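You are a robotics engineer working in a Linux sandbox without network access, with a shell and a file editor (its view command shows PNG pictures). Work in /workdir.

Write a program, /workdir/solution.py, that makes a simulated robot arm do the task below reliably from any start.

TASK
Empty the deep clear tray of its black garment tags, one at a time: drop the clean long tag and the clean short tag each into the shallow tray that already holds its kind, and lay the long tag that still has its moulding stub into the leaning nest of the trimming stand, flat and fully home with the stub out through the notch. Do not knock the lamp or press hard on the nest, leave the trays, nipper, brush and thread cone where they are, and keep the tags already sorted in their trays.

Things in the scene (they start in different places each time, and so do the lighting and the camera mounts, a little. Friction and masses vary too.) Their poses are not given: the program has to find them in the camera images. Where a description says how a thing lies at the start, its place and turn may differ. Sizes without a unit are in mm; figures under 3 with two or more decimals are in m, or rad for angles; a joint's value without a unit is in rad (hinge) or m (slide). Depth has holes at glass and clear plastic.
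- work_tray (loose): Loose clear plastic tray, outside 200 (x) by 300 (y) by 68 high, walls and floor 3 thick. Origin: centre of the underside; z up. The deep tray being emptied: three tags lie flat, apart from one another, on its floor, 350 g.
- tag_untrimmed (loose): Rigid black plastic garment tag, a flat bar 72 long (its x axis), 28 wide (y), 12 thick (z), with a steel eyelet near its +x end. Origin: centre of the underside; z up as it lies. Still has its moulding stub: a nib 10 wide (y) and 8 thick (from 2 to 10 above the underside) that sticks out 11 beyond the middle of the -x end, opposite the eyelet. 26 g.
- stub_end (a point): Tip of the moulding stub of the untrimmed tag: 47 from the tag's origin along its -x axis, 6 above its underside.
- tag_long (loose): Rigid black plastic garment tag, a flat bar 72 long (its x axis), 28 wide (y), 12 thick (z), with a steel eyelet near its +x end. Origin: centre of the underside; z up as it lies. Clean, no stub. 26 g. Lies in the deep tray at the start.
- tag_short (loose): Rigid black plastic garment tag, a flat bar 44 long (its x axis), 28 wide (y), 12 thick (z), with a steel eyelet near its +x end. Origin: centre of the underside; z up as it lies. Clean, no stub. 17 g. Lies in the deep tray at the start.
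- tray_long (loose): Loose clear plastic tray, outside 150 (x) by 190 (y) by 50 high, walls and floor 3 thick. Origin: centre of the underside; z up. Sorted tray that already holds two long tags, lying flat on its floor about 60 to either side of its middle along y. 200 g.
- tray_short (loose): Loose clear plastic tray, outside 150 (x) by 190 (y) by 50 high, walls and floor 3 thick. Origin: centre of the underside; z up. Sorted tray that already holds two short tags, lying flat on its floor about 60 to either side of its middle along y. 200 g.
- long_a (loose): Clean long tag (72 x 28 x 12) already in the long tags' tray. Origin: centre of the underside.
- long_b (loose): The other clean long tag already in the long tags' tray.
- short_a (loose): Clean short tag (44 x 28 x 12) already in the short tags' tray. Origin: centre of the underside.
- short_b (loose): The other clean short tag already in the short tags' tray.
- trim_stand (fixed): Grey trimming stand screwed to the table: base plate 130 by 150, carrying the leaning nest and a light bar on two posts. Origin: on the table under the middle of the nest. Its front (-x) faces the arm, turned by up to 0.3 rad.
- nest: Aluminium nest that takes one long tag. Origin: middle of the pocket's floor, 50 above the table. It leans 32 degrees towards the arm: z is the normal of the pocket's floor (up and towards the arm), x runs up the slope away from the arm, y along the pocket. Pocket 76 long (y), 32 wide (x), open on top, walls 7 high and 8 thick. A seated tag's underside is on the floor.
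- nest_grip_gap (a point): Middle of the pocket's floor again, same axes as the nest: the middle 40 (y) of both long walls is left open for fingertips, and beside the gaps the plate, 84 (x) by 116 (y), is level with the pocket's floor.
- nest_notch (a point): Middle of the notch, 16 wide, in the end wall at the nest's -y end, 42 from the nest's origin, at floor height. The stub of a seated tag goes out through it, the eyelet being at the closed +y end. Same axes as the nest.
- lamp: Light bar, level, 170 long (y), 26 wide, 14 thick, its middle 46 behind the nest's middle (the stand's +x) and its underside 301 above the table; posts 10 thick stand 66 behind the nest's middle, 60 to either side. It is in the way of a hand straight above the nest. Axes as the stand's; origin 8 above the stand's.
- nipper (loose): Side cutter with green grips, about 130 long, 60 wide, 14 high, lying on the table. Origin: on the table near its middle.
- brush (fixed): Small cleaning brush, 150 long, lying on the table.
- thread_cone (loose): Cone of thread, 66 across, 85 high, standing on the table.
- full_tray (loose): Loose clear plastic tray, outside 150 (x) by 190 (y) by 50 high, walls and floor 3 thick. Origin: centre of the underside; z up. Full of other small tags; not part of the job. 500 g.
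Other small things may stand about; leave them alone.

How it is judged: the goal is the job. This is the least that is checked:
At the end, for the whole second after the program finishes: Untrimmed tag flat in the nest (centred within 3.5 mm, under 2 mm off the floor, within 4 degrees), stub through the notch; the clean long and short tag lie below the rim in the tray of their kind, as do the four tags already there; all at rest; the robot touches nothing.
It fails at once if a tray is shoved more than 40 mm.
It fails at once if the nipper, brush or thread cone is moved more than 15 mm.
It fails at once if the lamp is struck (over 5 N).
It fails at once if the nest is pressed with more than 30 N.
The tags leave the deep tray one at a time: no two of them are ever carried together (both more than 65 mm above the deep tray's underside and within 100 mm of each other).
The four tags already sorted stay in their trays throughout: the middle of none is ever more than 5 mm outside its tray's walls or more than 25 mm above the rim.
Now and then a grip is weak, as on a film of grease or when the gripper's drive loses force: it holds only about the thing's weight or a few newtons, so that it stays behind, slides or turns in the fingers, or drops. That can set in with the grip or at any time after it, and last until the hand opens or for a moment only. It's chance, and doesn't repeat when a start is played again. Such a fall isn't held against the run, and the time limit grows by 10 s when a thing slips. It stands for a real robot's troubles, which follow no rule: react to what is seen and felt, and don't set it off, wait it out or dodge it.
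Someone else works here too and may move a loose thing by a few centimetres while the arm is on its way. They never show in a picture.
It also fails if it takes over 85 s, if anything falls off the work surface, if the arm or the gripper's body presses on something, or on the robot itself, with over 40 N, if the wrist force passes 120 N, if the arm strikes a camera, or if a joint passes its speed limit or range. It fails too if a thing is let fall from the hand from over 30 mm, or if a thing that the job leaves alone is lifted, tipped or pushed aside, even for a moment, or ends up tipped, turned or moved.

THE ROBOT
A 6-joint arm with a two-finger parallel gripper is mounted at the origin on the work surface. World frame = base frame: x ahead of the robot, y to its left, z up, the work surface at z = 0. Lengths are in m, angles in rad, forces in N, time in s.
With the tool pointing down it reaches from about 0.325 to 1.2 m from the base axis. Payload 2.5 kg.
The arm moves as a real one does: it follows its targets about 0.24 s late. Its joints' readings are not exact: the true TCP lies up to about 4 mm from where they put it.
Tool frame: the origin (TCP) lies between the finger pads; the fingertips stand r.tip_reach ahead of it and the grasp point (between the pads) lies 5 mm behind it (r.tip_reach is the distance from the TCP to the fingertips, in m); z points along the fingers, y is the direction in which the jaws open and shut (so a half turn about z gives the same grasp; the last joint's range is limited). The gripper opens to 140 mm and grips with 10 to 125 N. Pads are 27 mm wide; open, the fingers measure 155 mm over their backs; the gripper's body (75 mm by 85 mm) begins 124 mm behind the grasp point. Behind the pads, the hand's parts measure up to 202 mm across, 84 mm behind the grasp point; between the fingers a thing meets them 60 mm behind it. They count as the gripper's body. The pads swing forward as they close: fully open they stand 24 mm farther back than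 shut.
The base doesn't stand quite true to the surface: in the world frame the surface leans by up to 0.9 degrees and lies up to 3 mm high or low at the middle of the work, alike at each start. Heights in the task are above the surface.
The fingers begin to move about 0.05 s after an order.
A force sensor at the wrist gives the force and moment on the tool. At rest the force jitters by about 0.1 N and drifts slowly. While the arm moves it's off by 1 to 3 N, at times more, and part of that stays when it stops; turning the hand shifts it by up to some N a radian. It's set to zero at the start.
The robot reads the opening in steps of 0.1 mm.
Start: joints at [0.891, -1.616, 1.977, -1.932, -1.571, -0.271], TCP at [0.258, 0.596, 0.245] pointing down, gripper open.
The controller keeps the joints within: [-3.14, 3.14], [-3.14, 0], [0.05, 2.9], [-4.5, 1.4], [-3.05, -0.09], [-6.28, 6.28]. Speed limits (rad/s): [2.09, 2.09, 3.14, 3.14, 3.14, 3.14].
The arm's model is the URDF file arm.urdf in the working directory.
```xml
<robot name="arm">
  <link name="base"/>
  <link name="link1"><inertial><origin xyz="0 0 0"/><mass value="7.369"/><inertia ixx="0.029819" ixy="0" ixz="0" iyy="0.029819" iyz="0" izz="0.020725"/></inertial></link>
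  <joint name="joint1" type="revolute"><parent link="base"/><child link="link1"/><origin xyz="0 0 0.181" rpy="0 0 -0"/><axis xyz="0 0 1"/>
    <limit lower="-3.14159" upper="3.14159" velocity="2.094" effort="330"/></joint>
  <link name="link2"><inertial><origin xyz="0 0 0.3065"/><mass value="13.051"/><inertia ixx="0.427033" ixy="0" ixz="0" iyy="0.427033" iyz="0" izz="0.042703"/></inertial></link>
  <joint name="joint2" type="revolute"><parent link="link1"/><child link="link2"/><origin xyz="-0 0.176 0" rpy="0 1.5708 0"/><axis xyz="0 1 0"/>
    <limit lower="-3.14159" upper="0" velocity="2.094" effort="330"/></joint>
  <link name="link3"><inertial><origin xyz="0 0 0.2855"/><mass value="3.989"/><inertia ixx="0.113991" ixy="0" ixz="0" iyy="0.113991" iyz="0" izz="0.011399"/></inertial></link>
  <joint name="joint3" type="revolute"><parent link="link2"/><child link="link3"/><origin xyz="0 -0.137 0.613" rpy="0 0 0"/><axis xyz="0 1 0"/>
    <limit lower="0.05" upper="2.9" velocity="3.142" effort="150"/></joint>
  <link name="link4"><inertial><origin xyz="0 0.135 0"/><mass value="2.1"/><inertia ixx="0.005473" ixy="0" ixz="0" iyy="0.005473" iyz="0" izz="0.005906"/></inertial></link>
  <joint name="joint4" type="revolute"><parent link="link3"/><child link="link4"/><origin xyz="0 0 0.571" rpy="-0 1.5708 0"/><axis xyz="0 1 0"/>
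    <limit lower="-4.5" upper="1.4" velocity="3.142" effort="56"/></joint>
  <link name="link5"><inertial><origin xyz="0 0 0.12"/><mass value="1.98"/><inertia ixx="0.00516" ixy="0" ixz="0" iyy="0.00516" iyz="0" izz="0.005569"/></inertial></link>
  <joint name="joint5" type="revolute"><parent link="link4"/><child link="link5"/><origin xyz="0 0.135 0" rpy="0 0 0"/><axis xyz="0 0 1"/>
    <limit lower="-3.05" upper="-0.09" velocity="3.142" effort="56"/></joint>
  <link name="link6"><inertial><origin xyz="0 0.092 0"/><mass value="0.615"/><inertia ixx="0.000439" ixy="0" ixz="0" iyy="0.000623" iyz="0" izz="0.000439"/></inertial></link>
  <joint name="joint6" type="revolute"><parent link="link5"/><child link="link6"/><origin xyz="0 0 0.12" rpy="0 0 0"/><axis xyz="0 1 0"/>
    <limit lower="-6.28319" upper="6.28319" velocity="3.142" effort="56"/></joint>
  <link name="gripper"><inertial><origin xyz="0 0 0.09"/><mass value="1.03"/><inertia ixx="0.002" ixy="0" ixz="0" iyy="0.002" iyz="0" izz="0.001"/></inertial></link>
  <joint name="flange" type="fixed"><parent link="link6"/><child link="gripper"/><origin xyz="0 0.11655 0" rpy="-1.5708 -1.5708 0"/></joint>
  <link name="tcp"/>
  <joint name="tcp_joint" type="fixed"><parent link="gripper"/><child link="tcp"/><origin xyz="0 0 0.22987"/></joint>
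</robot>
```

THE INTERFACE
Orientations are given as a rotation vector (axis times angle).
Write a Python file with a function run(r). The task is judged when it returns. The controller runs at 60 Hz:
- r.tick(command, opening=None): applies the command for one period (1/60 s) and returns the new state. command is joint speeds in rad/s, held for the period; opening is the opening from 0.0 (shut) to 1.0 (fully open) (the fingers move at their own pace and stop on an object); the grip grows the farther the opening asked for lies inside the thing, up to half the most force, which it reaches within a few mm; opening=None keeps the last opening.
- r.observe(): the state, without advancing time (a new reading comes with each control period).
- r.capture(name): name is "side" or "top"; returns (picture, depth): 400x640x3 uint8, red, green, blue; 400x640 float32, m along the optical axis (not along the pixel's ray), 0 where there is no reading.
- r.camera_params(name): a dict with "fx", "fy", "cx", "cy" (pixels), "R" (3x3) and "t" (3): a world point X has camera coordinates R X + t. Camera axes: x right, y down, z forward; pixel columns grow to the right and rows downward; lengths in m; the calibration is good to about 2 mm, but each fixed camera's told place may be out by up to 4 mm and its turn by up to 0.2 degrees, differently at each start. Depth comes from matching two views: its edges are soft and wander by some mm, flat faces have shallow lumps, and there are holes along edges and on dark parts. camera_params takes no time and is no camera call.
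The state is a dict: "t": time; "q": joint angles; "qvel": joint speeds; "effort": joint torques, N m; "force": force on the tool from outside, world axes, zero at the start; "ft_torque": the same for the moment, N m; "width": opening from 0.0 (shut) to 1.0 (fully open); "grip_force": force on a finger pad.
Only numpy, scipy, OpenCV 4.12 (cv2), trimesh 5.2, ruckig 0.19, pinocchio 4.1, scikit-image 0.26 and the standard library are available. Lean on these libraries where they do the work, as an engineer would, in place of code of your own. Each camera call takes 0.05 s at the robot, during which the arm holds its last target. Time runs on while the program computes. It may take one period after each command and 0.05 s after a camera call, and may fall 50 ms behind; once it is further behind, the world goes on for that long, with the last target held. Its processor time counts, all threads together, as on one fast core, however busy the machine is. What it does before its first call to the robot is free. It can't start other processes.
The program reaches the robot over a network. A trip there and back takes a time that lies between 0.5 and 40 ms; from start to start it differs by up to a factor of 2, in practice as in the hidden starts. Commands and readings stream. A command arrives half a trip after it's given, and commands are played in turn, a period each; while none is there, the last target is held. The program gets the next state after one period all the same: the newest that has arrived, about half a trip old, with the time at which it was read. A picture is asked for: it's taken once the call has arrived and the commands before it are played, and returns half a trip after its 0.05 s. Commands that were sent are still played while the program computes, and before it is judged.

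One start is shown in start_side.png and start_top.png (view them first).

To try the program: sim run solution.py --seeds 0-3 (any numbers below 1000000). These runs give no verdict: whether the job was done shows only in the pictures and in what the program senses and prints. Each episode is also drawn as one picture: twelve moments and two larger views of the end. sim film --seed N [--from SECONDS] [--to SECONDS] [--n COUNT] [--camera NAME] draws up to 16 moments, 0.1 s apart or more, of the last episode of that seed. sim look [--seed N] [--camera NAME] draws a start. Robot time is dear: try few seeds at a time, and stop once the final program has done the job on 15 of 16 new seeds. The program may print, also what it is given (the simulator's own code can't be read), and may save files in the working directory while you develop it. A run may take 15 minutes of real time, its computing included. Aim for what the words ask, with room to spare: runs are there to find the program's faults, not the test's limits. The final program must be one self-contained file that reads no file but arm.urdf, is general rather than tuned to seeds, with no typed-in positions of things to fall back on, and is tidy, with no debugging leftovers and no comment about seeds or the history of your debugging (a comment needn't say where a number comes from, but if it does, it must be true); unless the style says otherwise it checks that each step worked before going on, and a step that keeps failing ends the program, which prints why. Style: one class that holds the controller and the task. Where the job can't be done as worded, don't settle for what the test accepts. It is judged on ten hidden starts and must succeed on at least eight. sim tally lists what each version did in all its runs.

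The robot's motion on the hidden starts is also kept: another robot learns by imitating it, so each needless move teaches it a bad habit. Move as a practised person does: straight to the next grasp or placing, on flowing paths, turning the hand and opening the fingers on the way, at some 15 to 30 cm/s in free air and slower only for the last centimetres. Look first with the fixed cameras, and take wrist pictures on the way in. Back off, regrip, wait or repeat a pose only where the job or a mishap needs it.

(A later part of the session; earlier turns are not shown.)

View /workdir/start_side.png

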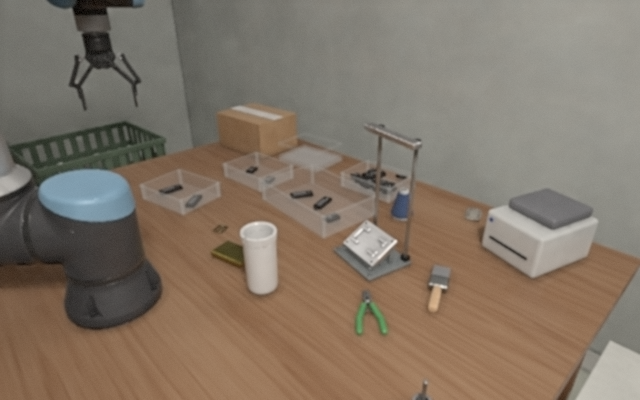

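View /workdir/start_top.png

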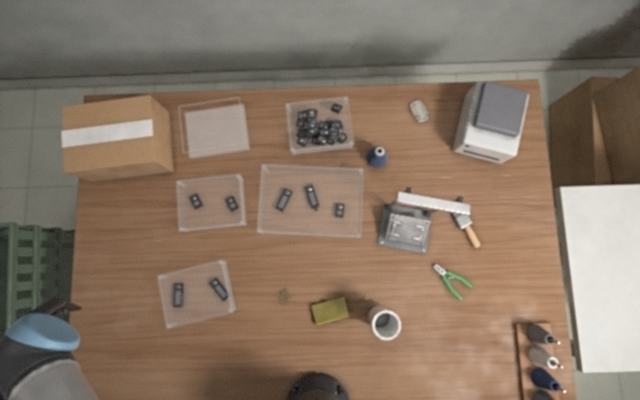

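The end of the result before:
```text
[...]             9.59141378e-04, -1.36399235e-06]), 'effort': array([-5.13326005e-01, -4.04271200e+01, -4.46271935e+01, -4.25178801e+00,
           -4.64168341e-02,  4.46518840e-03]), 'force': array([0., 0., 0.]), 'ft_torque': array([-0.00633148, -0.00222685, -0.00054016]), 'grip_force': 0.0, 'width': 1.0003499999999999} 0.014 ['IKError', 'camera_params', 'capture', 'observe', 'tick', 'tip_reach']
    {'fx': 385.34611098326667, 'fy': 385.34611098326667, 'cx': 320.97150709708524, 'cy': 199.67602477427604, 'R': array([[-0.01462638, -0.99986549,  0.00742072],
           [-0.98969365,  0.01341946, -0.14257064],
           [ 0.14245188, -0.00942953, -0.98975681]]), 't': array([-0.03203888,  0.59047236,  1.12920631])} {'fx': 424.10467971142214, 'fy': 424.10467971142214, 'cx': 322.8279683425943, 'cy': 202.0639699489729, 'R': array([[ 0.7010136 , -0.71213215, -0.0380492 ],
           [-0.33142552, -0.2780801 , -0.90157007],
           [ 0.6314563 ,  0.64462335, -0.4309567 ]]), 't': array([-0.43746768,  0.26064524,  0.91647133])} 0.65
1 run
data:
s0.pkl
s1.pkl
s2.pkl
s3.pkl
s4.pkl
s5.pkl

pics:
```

```bash
cd /workdir; cat > v1.py <<'E'
import numpy as np,pickle,cv2
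ims=[];sd=[]
for s in range(6):
    d=pickle.load(open(f'data/s{s}.pkl','rb'))
    ims.append(d['top'][0][0]); sd.append(d['side'][0][0])
    a=np.array([f[0] for f in d['top']]).astype(float); z=np.array([f[1] for f in d['top']])
    print(a.std(0).mean(), np.median(z.std(0)), [-d[p]['R'].T@d[p]['t'] for p in('ptop','pside')])
g=lambda L:np.vstack([np.hstack(L[i:i+2]) for i in (0,2,4)])[...,::-1]
cv2.imwrite('pics/a.png',g(ims));cv2.imwrite('pics/b.png',g(sd))
d=pickle.load(open('data/s0.pkl','rb'))
def H(z,p):
    v,u=np.mgrid[:400,:640]
    X=np.stack([(u-p['cx'])/p['fx']*z,(v-p['cy'])/p['fy']*z,z],-1)
    return (X-p['t'])@p['R']
for n,(x0,x1,y0,y1) in (('top',(140,500,130,340)),('side',(130,490,100,310))):
    a=np.mean([f[0] for f in d[n]],0).astype(np.uint8)[y0:y1,x0:x1,::-1]
    z=d[n][0][1]; h=H(z,d['p'+n])[...,2]
    c=cv2.applyColorMap(np.clip((h+.01)/.09*255,0,255).astype(np.uint8),cv2.COLORMAP_TURBO);c[z==0]=0
    cv2.imwrite(f'pics/{n}.png',np.vstack([cv2.resize(a,None,fx=4,fy=4,interpolation=cv2.INTER_CUBIC),cv2.resize(c[y0:y1,x0:x1],None,fx=4,fy=4,interpolation=0)]))
E
python3 v1.py
```

View /workdir/pics/a.png

View /workdir/pics/b.png

View /workdir/pics/top.png

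View /workdir/pics/side.png

```text
1.3209255821343917 0.002352389 [array([ 0.42903641, -0.05149031,  1.18779476]), array([-0.1694798 , -0.84107889,  0.59452036])]
1.3435938115401063 0.002422331 [array([ 0.41423242, -0.04188802,  1.21068367]), array([-0.16982591, -0.82667682,  0.60883937])]
1.3966248809860875 0.0024702912 [array([ 0.42393975, -0.02400567,  1.21383055]), array([-0.17389066, -0.82418036,  0.63030871])]
1.3733366499603632 0.002418898 [array([ 0.43721409, -0.04093964,  1.21486958]), array([-0.18988912, -0.81914139,  0.59468478])]
1.392857848696724 0.002492575 [array([ 0.41492049, -0.05474026,  1.21481863]), array([-0.15395697, -0.85326639,  0.62291704])]
1.4026386390102743 0.0024174263 [array([ 0.42306057, -0.02931051,  1.20206141]), array([-0.18565631, -0.82983336,  0.61330411])]
```

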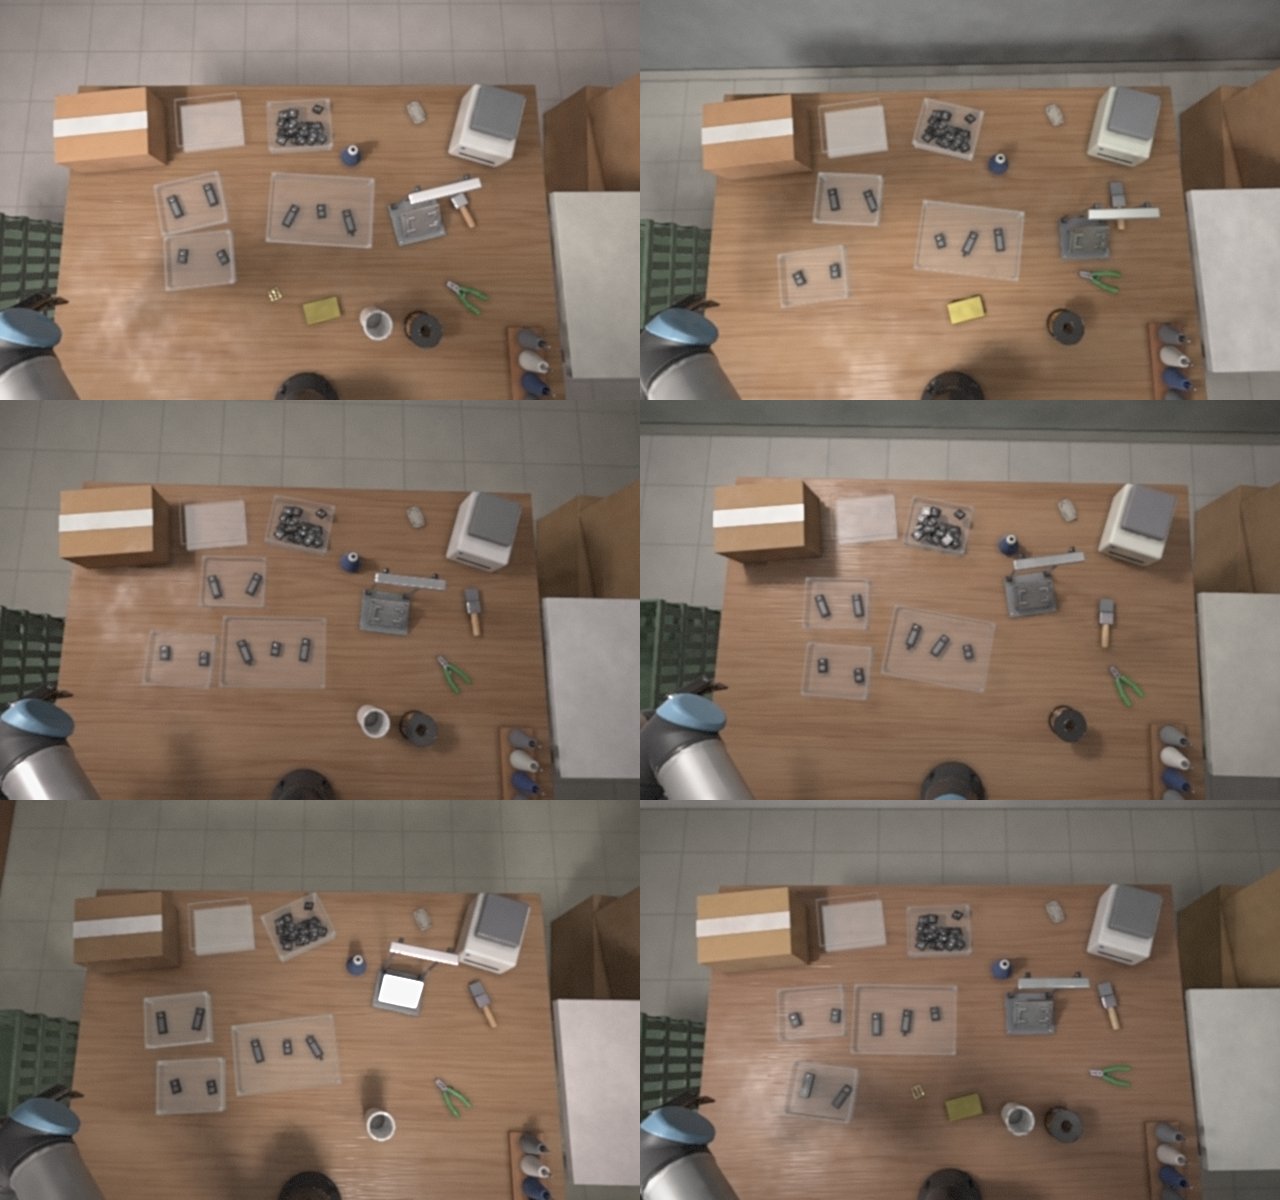

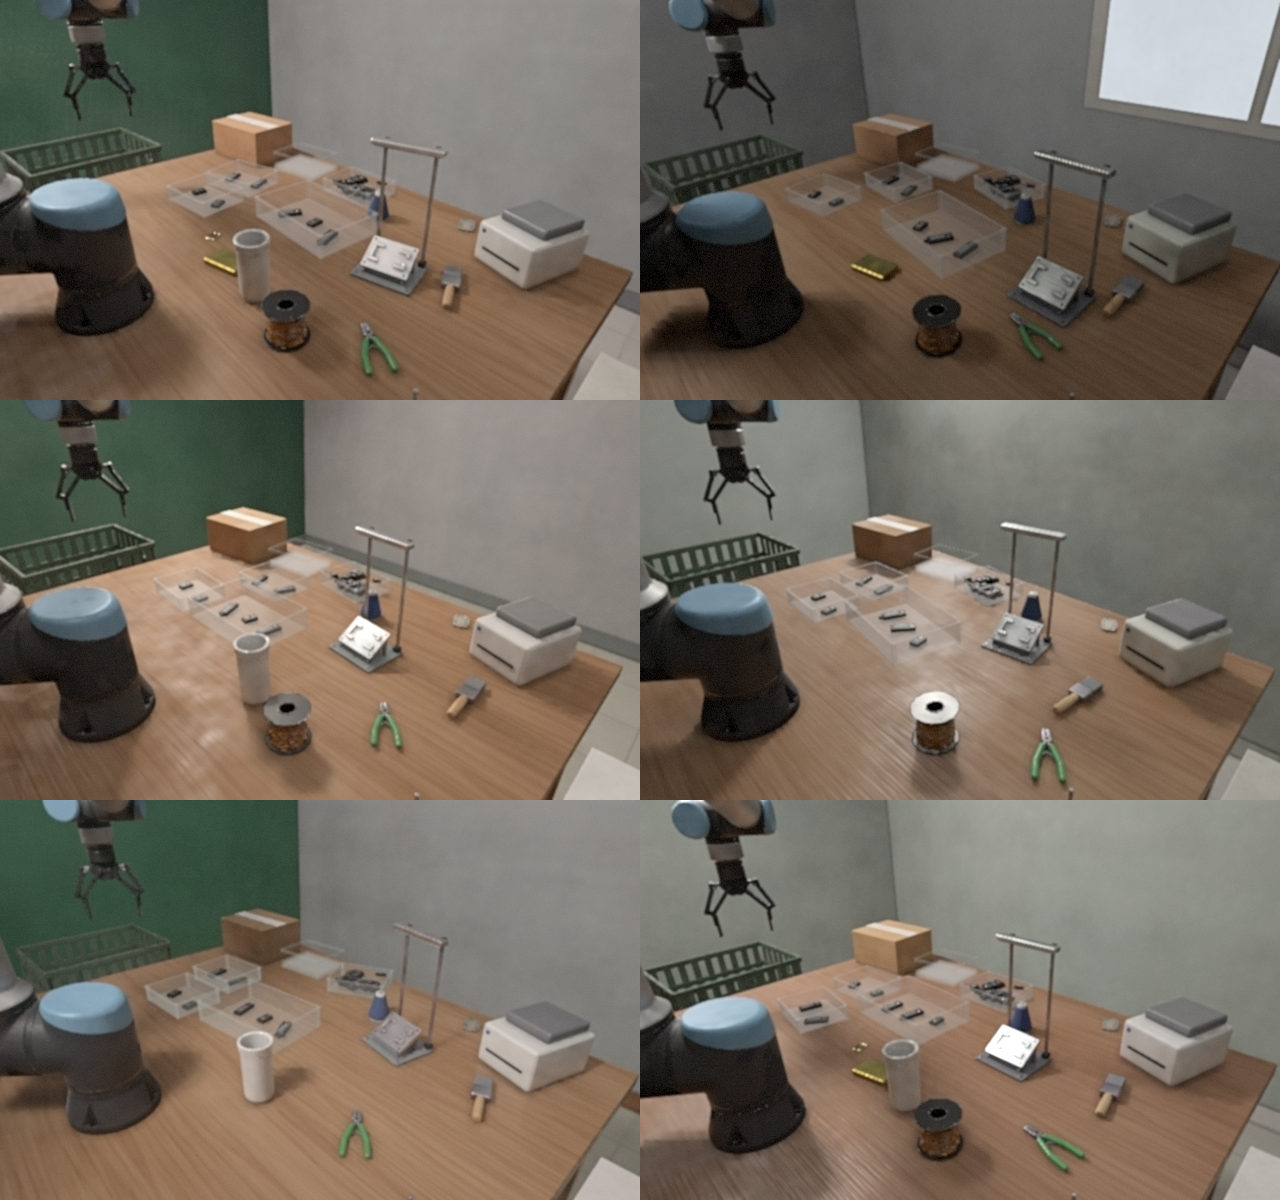

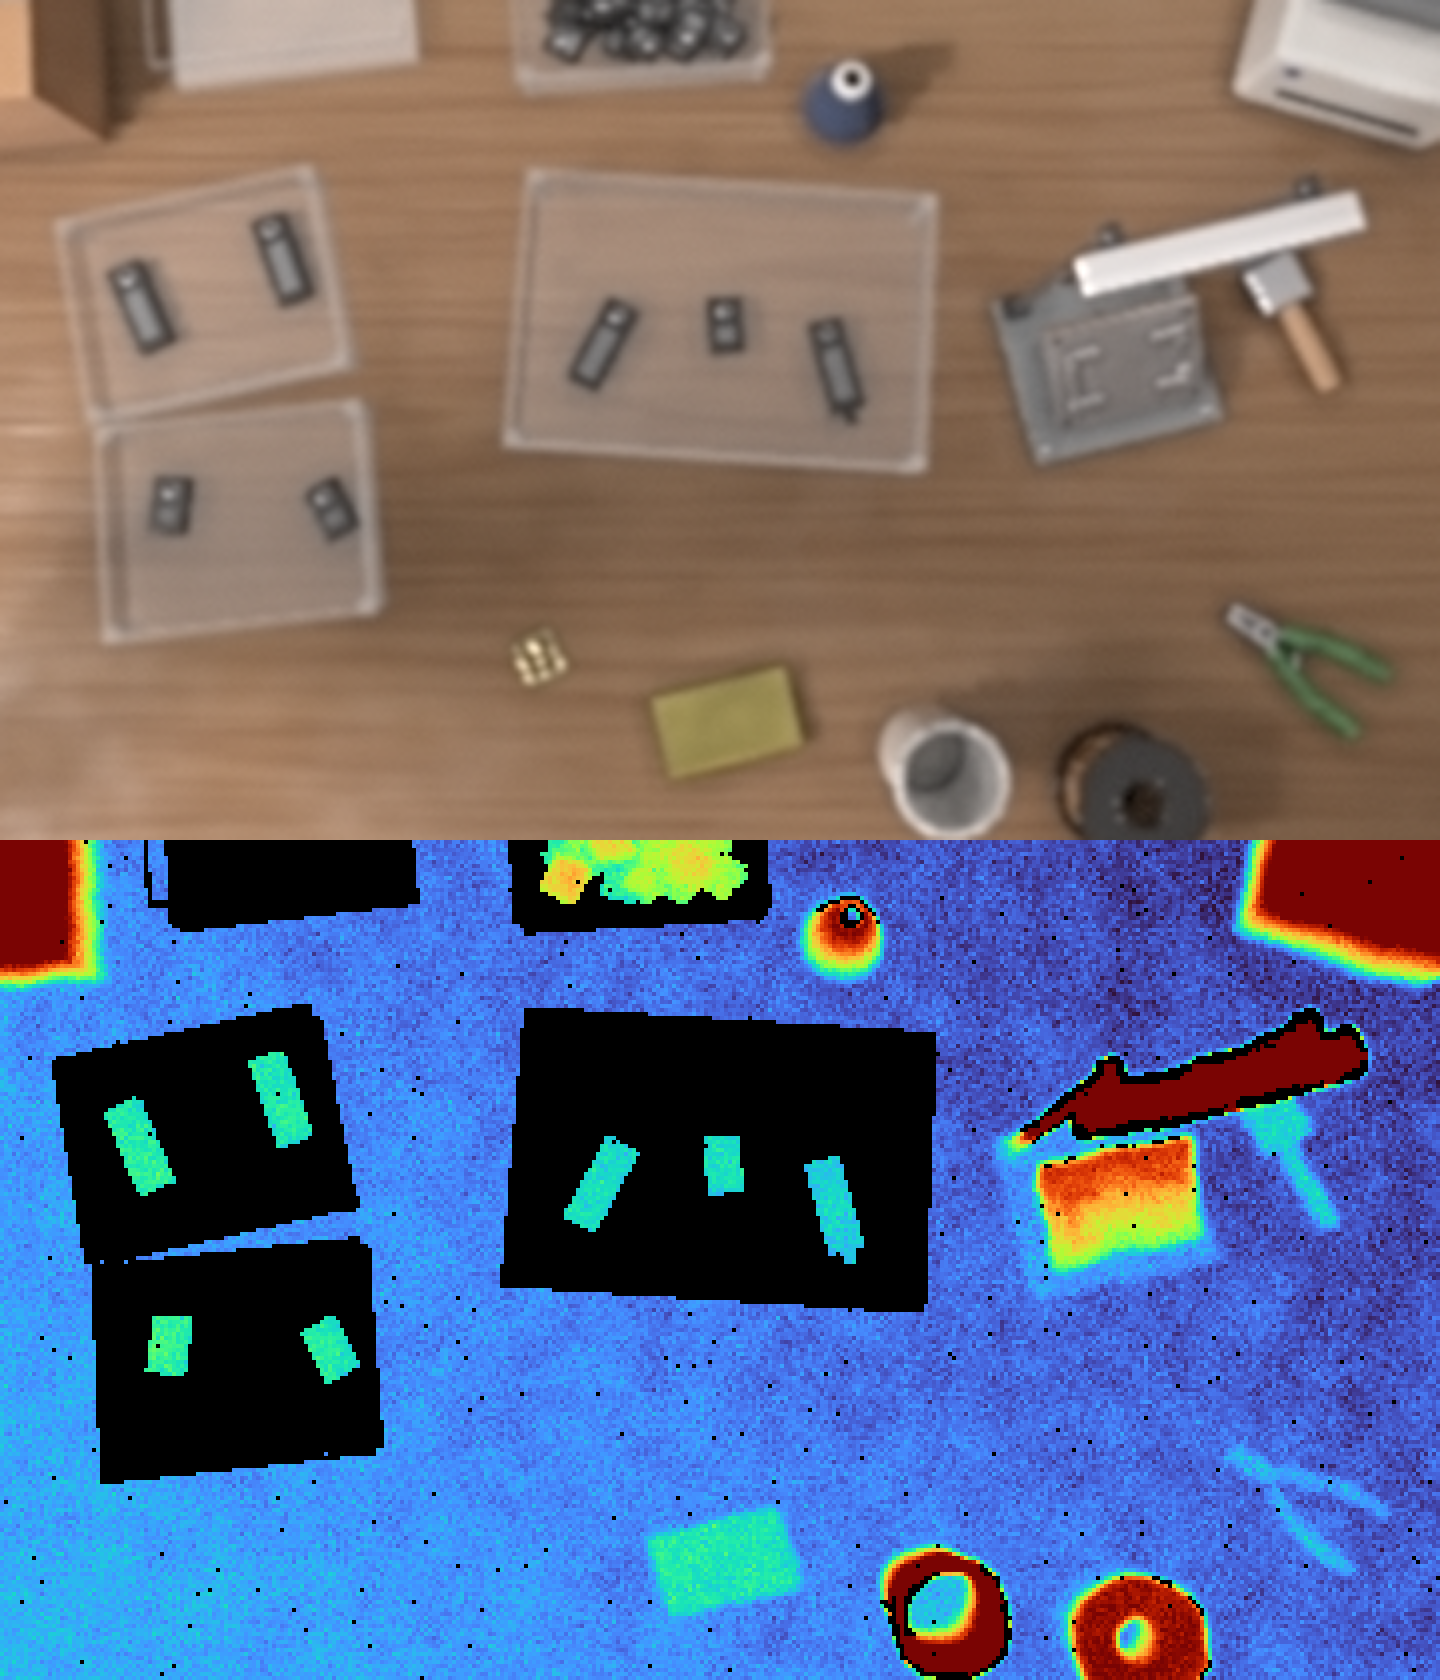

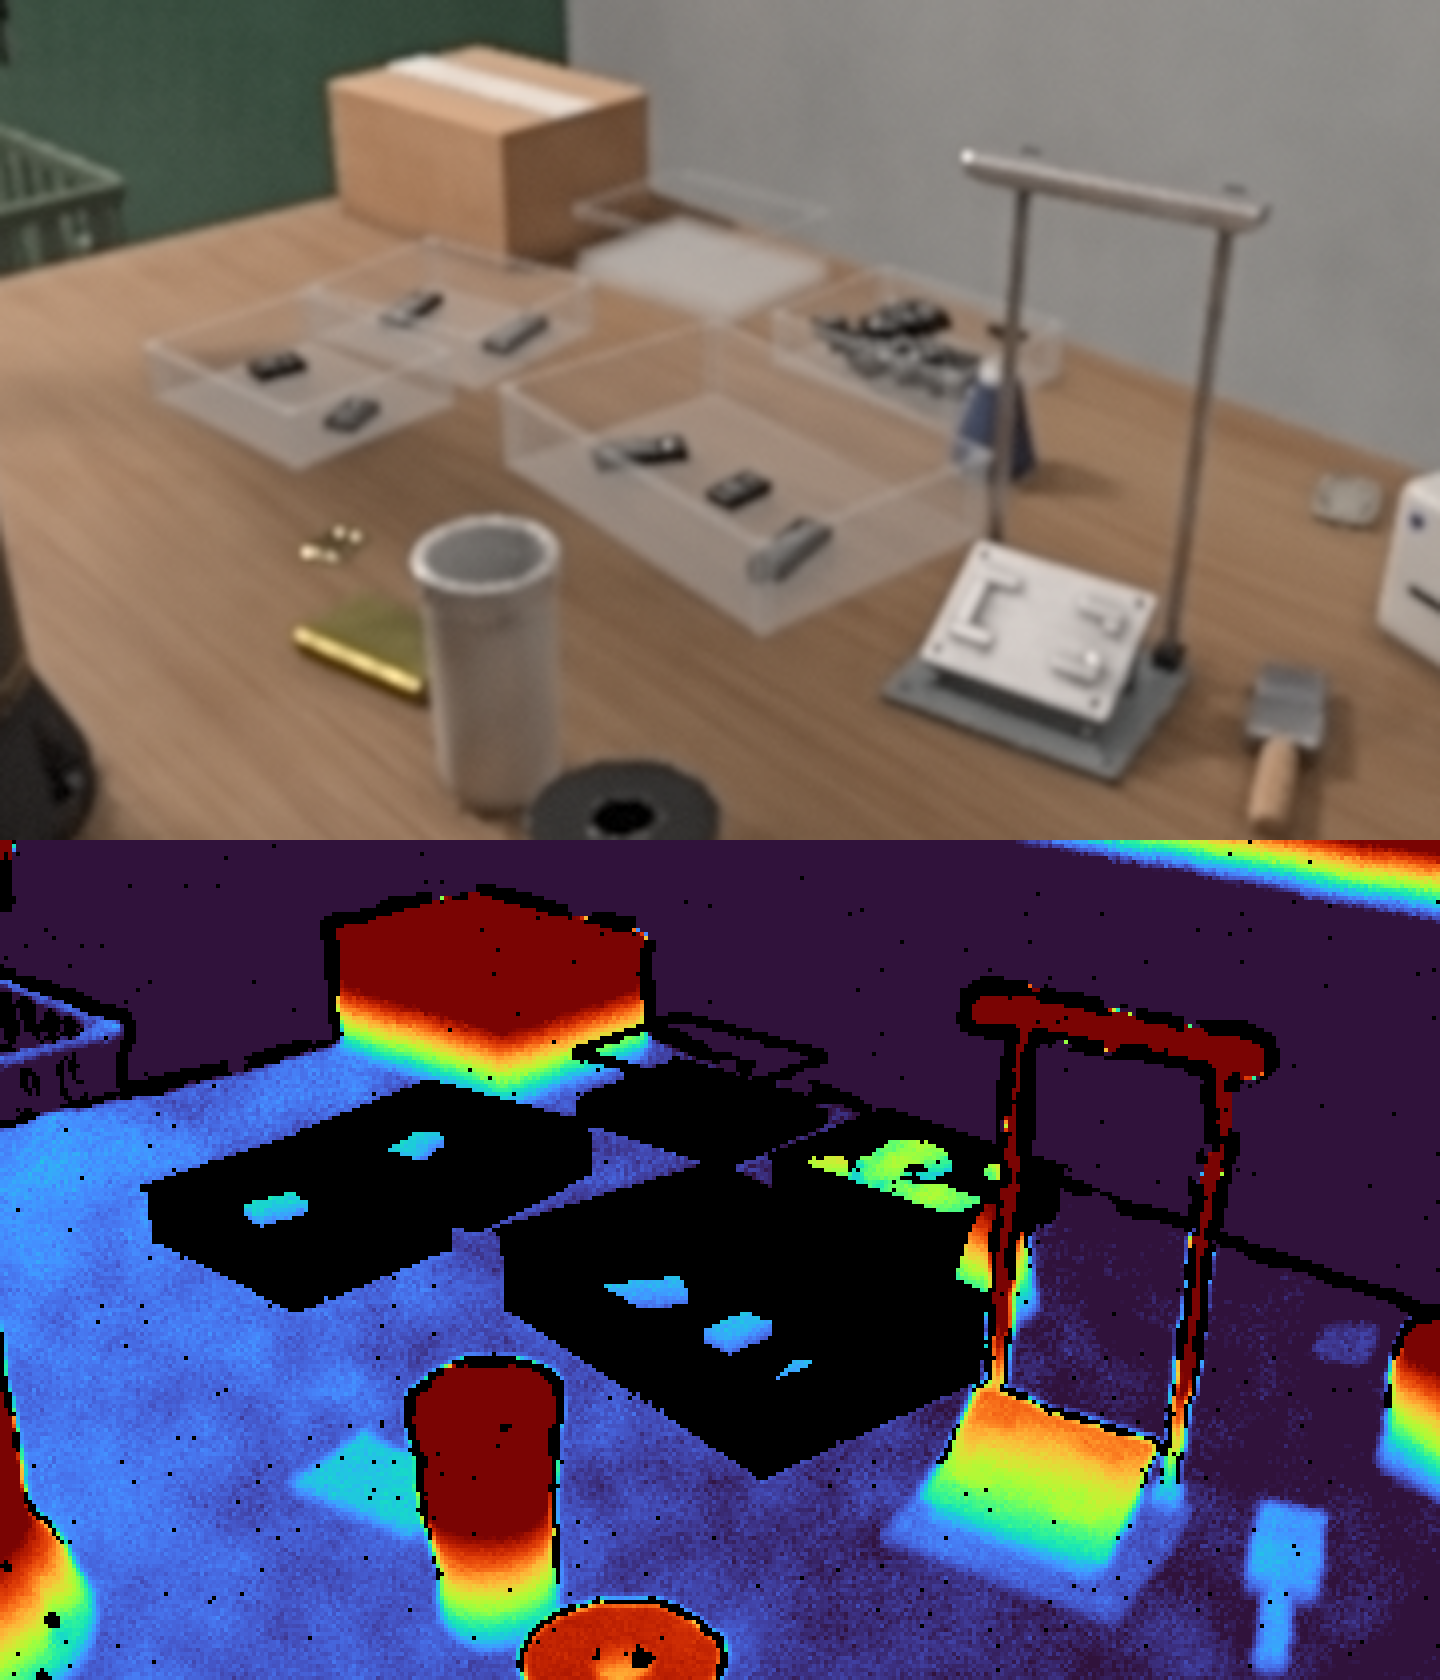

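```bash
cd /workdir; cat > v2.py <<'E'
import numpy as np,pickle,cv2
C={0:((418,222),(390,262)),1:((445,240),(408,285)),2:((386,212),(366,242)),3:((391,195),(378,240)),4:((400,192),(397,238)),5:((391,213),(373,250))}
rows=[]
for k,n in enumerate(('top','side')):
  for half in (0,1):
    row=[]
    for s in range(3*half,3*half+3):
        d=pickle.load(open(f'data/s{s}.pkl','rb'))
        u,v=C[s][k]
        a=np.mean([f[0] for f in d[n]],0).astype(np.uint8)[v-35:v+35,u-42:u+42,::-1]
        row.append(cv2.resize(a,None,fx=6,fy=6,interpolation=cv2.INTER_CUBIC))
    rows.append(np.hstack(row))
cv2.imwrite('pics/a.png',np.vstack(rows))
C={0:(320,213),1:(330,241),2:(275,250),3:(300,243),4:(287,248),5:(266,220)}
rows=[]
for s in range(6):
    d=pickle.load(open(f'data/s{s}.pkl','rb'));u,v=C[s]
    a=d['top'][0][0][v-22:v+22,u-44:u+44,::-1]; m=np.mean([f[1]>0 for f in d['top']],0)[v-22:v+22,u-44:u+44]
    c=np.clip((a[...,2].astype(float)-a[...,0])*4,0,255).astype(np.uint8)
    rows.append(cv2.resize(np.hstack([a,np.dstack([c]*3),np.dstack([(m*255).astype(np.uint8)]*3)]),None,fx=6,fy=6,interpolation=0))
cv2.imwrite('pics/b.png',np.vstack(rows))
E
python3 v2.py
```

View /workdir/pics/a.png

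View /workdir/pics/b.png

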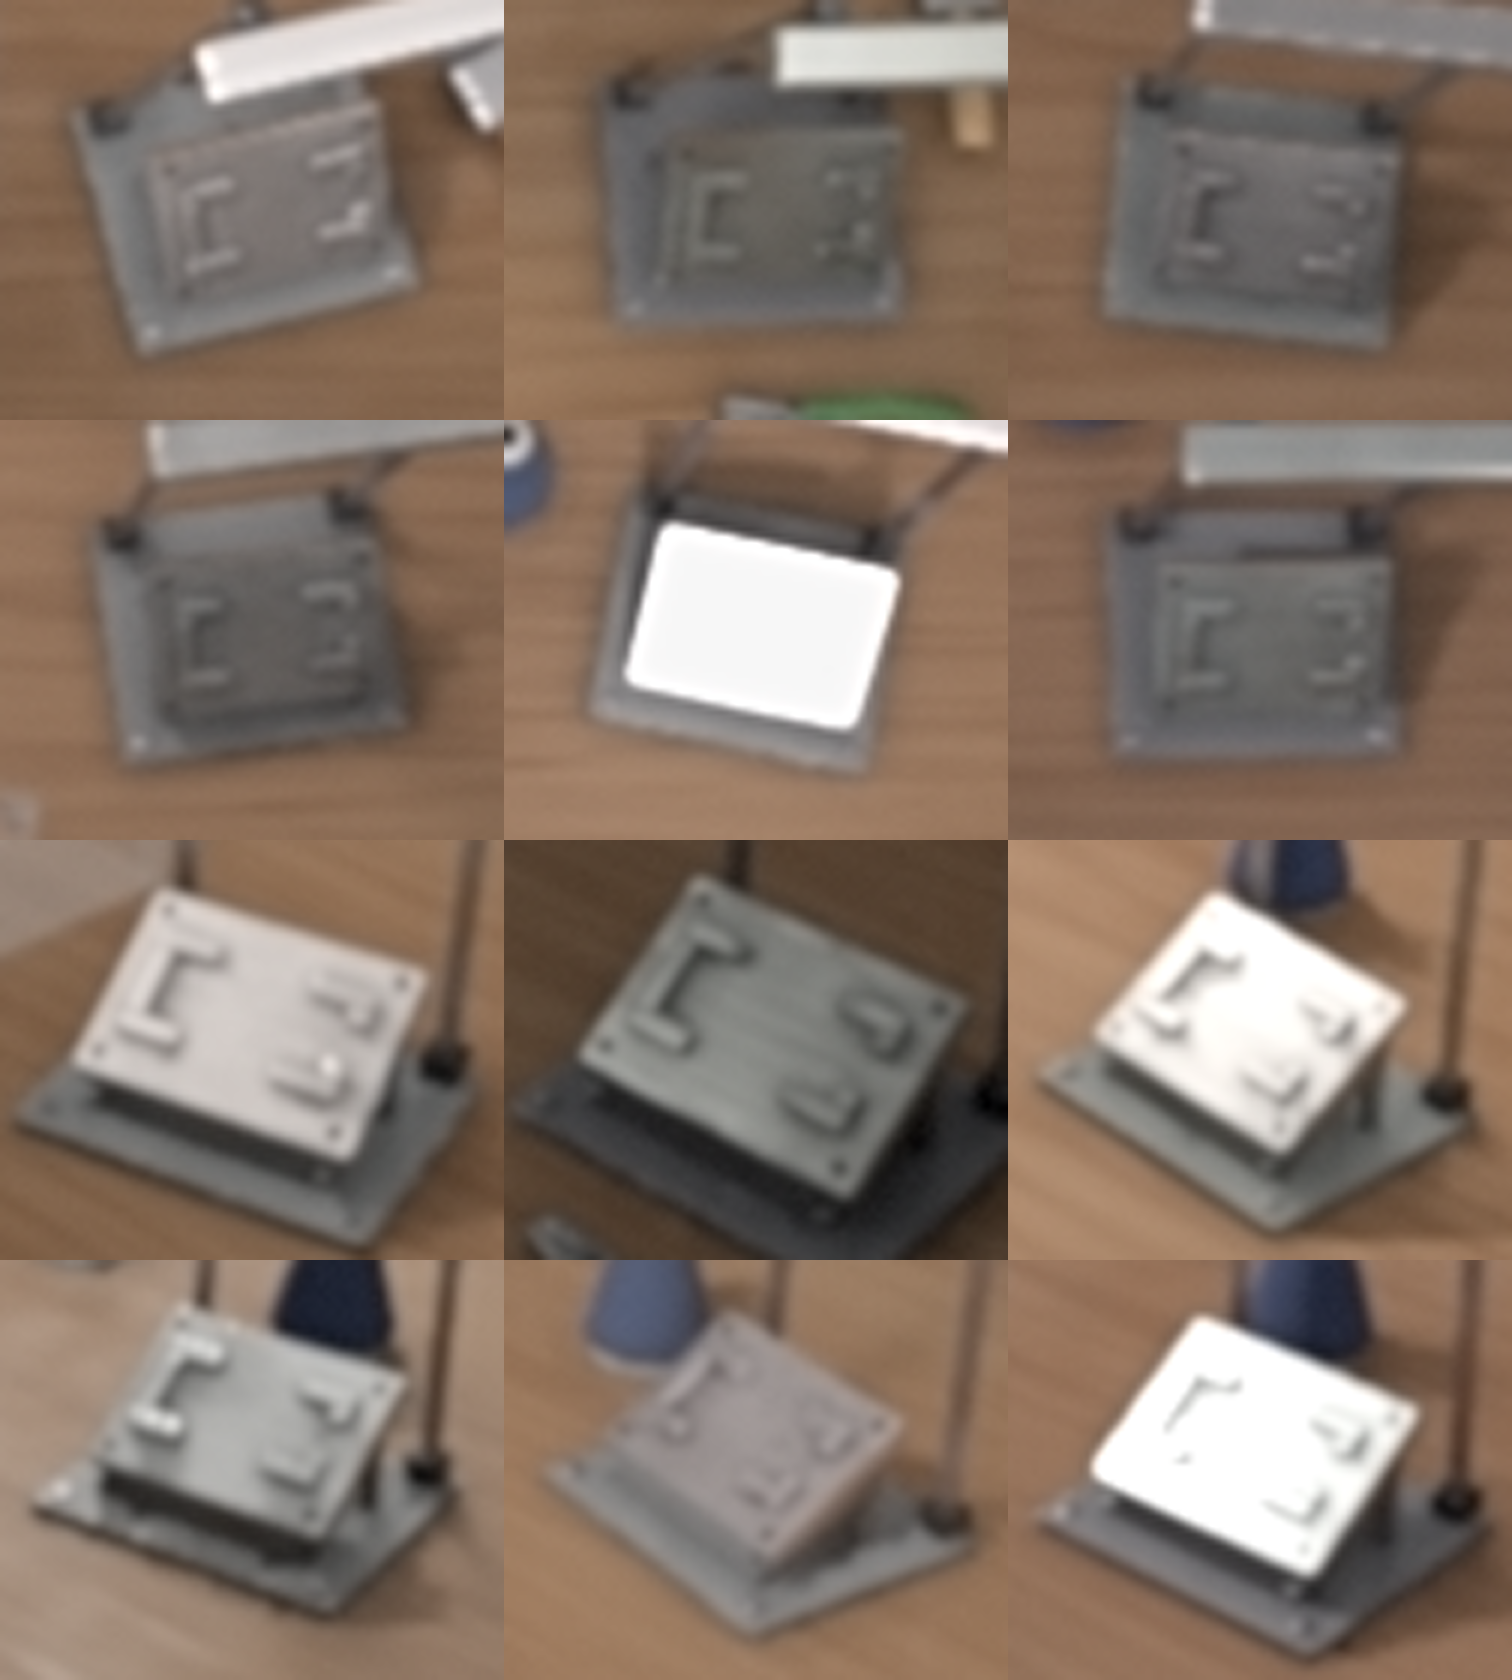

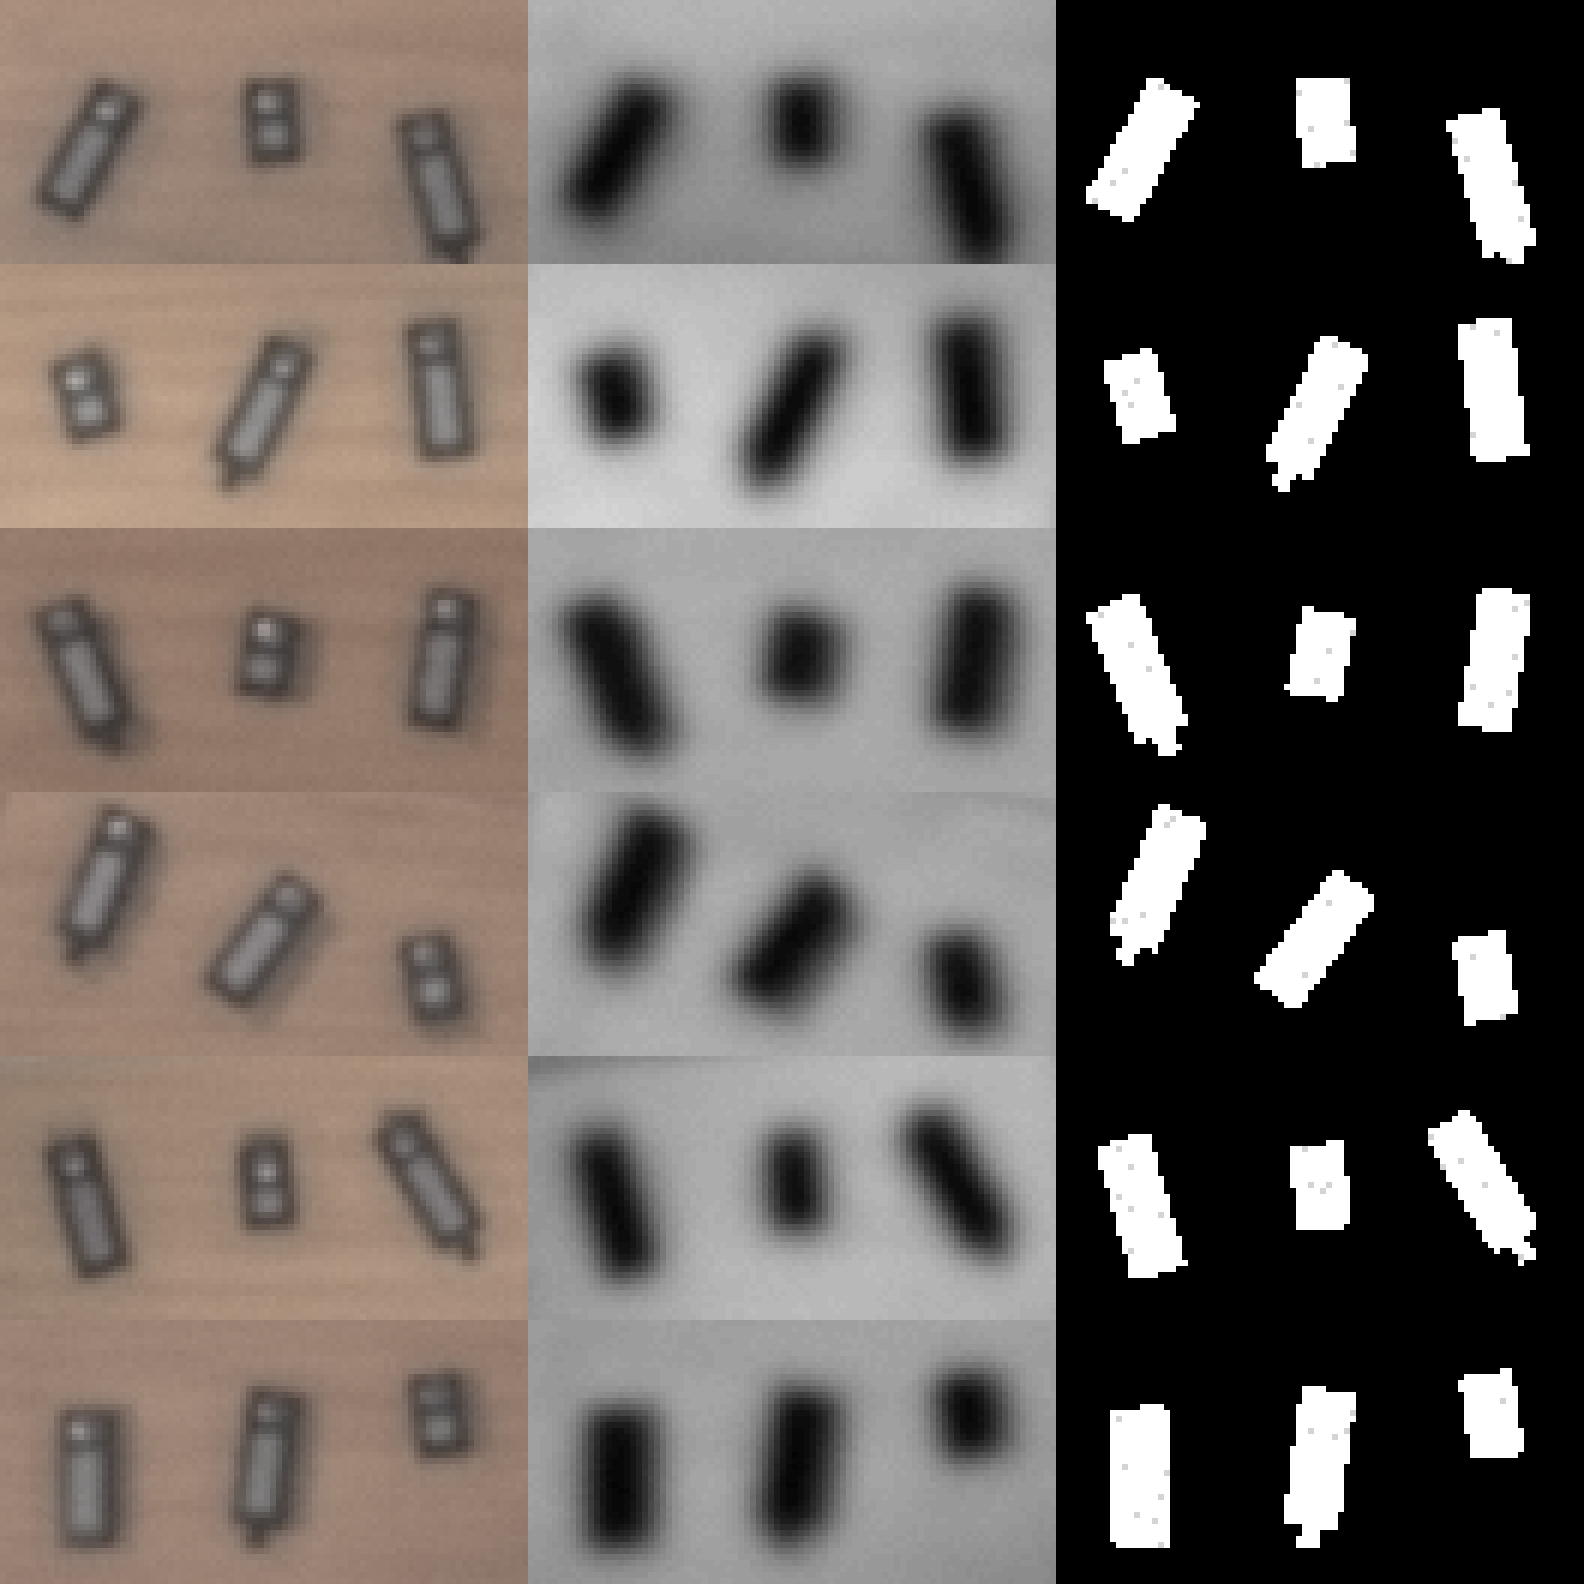

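```bash
cd /workdir; cat > lib.py <<'E'
import numpy as np, cv2
from scipy import ndimage as ndi
from scipy.optimize import least_squares
from scipy.spatial.transform import Rotation as Rot
def rays(p):
    v,u=np.mgrid[:400,:640]
    return np.stack([(u-p['cx'])/p['fx'],(v-p['cy'])/p['fy'],np.ones_like(u)],-1)@p['R']
def org(p): return -p['R'].T@p['t']
def proj(p,X):
    c=X@p['R'].T+p['t']; return np.stack([c[...,0]/c[...,2]*p['fx']+p['cx'],c[...,1]/c[...,2]*p['fy']+p['cy']],-1)
def meand(fr):
    z=np.array([f[1] for f in fr]); n=(z>0).sum(0); return z.sum(0)/np.maximum(n,1)
def plane(X,z):
    m=(z>0)&(abs(X[...,2])<.03)&(X[...,0]>.2)&(X[...,0]<.9)&(abs(X[...,1])<.6)
    P=X[m][::5]; A=np.c_[P[:,0]-.6,P[:,1],np.ones(len(P))]; k=np.ones(len(P),bool)
    for th in(.01,.006,.004,.004,.004):
        c=np.linalg.lstsq(A[k],P[k,2],rcond=None)[0]; k=abs(A@c-P[:,2])<th
    return c,np.std((A@c-P[:,2])[k])
def pose(R=np.eye(3),t=(0,0,0)):
    T=np.eye(4);T[:3,:3]=R;T[:3,3]=t;return T
def rot(ax,a): return pose(Rot.from_euler(ax,a).as_matrix())
def tr(*t): return pose(t=t)
def ap(T,X): return X@T[:3,:3].T+T[:3,3]
def table(c):
    n=np.array([-c[0],-c[1],1]);n/=np.linalg.norm(n)
    return pose(Rot.from_rotvec(np.cross([0,0,1],n)).as_matrix(),(0,0,c[2]-.6*c[0]))
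def rough(fr,p):
    z=meand(fr); X=org(p)+rays(p)*z[...,None]; c,_=plane(X,z); T=table(c); Y=ap(np.linalg.inv(T),X)
    lab,n=ndi.label((z>0)&(abs(Y[...,2]-.313)<.012))
    best=None
    for i in range(1,n+1):
        P=Y[lab==i]
        if len(P)<100 or P[:,0].mean()<.4: continue
        (cx,cy),(a,b),an=cv2.minAreaRect(P[:,:2].astype(np.float32))
        if abs(max(a,b)-.165)<.025:
            w,V=np.linalg.eigh(np.cov(P[:,:2].T)); ax=V[:,0]*np.sign(V[0,0]); yaw=np.arctan2(ax[1],ax[0])
            best=np.r_[np.median(P[:,:2],0)-.046*ax,yaw]
    S=tr(best[0],best[1],0)@rot('z',best[2]); N=S@tr(0,0,.05)@rot('y',-np.radians(32))
    Q=ap(np.linalg.inv(N),Y); m=(z>0)&(abs(Q[...,2])<.012)&(abs(Q[...,0])<.06)&(abs(Q[...,1])<.075)&(Y[...,2]>.018)
    lo,hi=np.percentile(Q[m],[2,98],axis=0); d=(lo+hi)/2; d[2]=np.median(Q[m][:,2])
    N=N@tr(*d)
    tags=[]
    hole=z==0
    lab,n=ndi.label(~hole)
    for i,sl in enumerate(ndi.find_objects(lab),1):
        mm=lab==i
        if 80<mm.sum()<350:
            Ti=np.linalg.inv(T); o=ap(Ti,org(p)); dd=rays(p)[mm]@Ti[:3,:3].T
            P=o+dd*((.012-o[2])/dd[:,2])[:,None]
            w,V=np.linalg.eigh(np.cov(P[:,:2].T)); ax=V[:,1]*np.sign(V[0,1]); s=(P[:,:2]-P[:,:2].mean(0))@ax
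            tags.append((P[:,:2].mean(0),np.arctan2(ax[1],ax[0]),np.ptp(s),np.median(Y[mm][:,2])))
    return T,N,d,best,tags
E
cat > v3.py <<'E'
from lib import *
import pickle
np.set_printoptions(precision=4,suppress=True)
for s in range(6):
    d=pickle.load(open(f'data/s{s}.pkl','rb'))
    for n in('top','side'):
        p=d['p'+n];z=meand(d[n]);X=org(p)+rays(p)*z[...,None]
        print(s,n,*plane(X,z))
    T,N,dd,b,tags=rough(d['top'],d['ptop']);print(N[:3,3],dd,b)
    for t in tags: print('   ',np.r_[t[0],t[1:]])
E
python3 v3.py
```

```text
0 top [-0.0095  0.0108  0.0028] 0.001303238168502555
0 side [-0.0134  0.0112 -0.0047] 0.001178310185936095
[ 0.5301 -0.3377  0.0489] [-0.002   0.0005 -0.    ] [ 0.5318 -0.3378  0.2255]
    [ 0.8975 -0.0318 -1.5132  0.0359  0.0444]
    [0.6223 0.2992 0.3712 0.0735 0.0145]
    [0.586  0.406  0.4514 0.0736 0.0141]
    [ 0.555   0.0519 -0.4986  0.0713  0.0137]
    [ 0.5693 -0.0415  0.0984  0.0443  0.0153]
    [ 0.5358 -0.1266  0.2595  0.0816  0.0141]
    [ 0.4349  0.3752 -0.0858  0.043   0.0154]
    [0.4313 0.2544 0.4864 0.0446 0.0142]
1 top [-0.0114  0.0132 -0.0009] 0.0013391861035830083
1 side [-0.0119  0.009  -0.0071] 0.0012388155366852554
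[ 0.4658 -0.4103  0.0491] [-0.0024 -0.0029  0.0004] [ 0.468  -0.4074  0.0109]
    [ 0.873  -0.0629  1.3339  0.0398  0.0447]
    [0.6132 0.3724 0.2189 0.073  0.0134]
    [0.6077 0.2563 0.3548 0.0733 0.0143]
    [ 0.4759 -0.1441  0.0822  0.0718  0.0151]
    [ 0.4673 -0.0526 -0.4715  0.0815  0.0154]
    [0.4761 0.0383 0.258  0.0438 0.0146]
    [0.3902 0.3611 0.1411 0.0439 0.0151]
    [0.3703 0.4685 0.4864 0.0449 0.0153]
2 top [-0.0074  0.0094 -0.0022] 0.0013053065153006986
2 side [-0.0068  0.0105 -0.0014] 0.001229003824861628
[ 0.5608 -0.2445  0.0486] [-0.002  -0.0007 -0.0004] [ 0.5624 -0.2439 -0.1006]
    [ 0.8939 -0.037   1.4006  0.0367  0.0449]
    [ 0.6537  0.1735 -0.3852  0.0726  0.0154]
    [0.6435 0.2959 0.3472 0.0738 0.0138]
    [ 0.4499  0.008  -0.1393  0.0716  0.0152]
    [0.4407 0.1907 0.4173 0.0835 0.0155]
    [ 0.4513  0.0977 -0.1616  0.0437  0.0142]
    [0.4346 0.4359 0.0374 0.0401 0.0159]
    [ 0.4176  0.316  -0.0666  0.0415  0.0146]
3 top [-0.0099  0.0071  0.0011] 0.0013203271651757095
3 side [-0.0096  0.005  -0.0046] 0.001123125503718608
[ 0.5965 -0.2324  0.0487] [-0.0019  0.0023 -0.0004] [ 0.5983 -0.2345  0.161 ]
    [ 0.8634 -0.0019  1.237   0.0358  0.0437]
    [0.556  0.4225 0.4294 0.0732 0.015 ]
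    [0.5598 0.3109 0.2113 0.0725 0.015 ]
    [ 0.4683  0.1331 -0.3477  0.0824  0.0151]
    [ 0.4403  0.0497 -0.6123  0.0713  0.0139]
    [ 0.4231 -0.0384  0.1613  0.0442  0.0141]
    [0.3709 0.4085 0.1743 0.0443 0.015 ]
    [0.3438 0.2947 0.1877 0.0435 0.0148]
4 top [-0.0111  0.0089 -0.0029] 0.0013666763603952135
4 side [-0.0117  0.0108 -0.0025] 0.00112777849284872
[ 0.6283 -0.2657  0.0487] [-0.0009  0.0016 -0.001 ] [ 0.6282 -0.2673 -0.1975]
    [ 0.5427  0.3649 -0.152   0.072   0.0147]
    [0.5293 0.48   0.2111 0.0725 0.0151]
    [ 0.458  -0.0041  0.5511  0.0828  0.015 ]
    [0.4446 0.1734 0.3154 0.072  0.0143]
    [0.4561 0.0805 0.1419 0.0438 0.0154]
    [0.3342 0.4206 0.3255 0.0437 0.0145]
    [0.3333 0.3092 0.2131 0.0438 0.0151]
5 top [-0.0106  0.0097 -0.0022] 0.001332198274443006
5 side [-0.0104  0.0108  0.0017] 0.001140131083494781
[ 0.5396 -0.2534  0.0493] [-0.002   0.0044  0.0004] [ 0.5415 -0.2577  0.0116]
    [ 0.873  -0.0299 -1.42    0.0374  0.0434]
    [0.5526 0.0433 0.1765 0.0446 0.0164]
    [ 0.551   0.3509 -0.1022  0.0442  0.0145]
    [ 0.5293  0.1323 -0.1239  0.0813  0.0153]
    [0.5395 0.4748 0.3729 0.0452 0.0137]
    [0.5227 0.2241 0.021  0.0716 0.0149]
    [ 0.3417  0.4275 -0.211   0.0724  0.0142]
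    [ 0.307   0.3227 -0.6177  0.073   0.0149]
```

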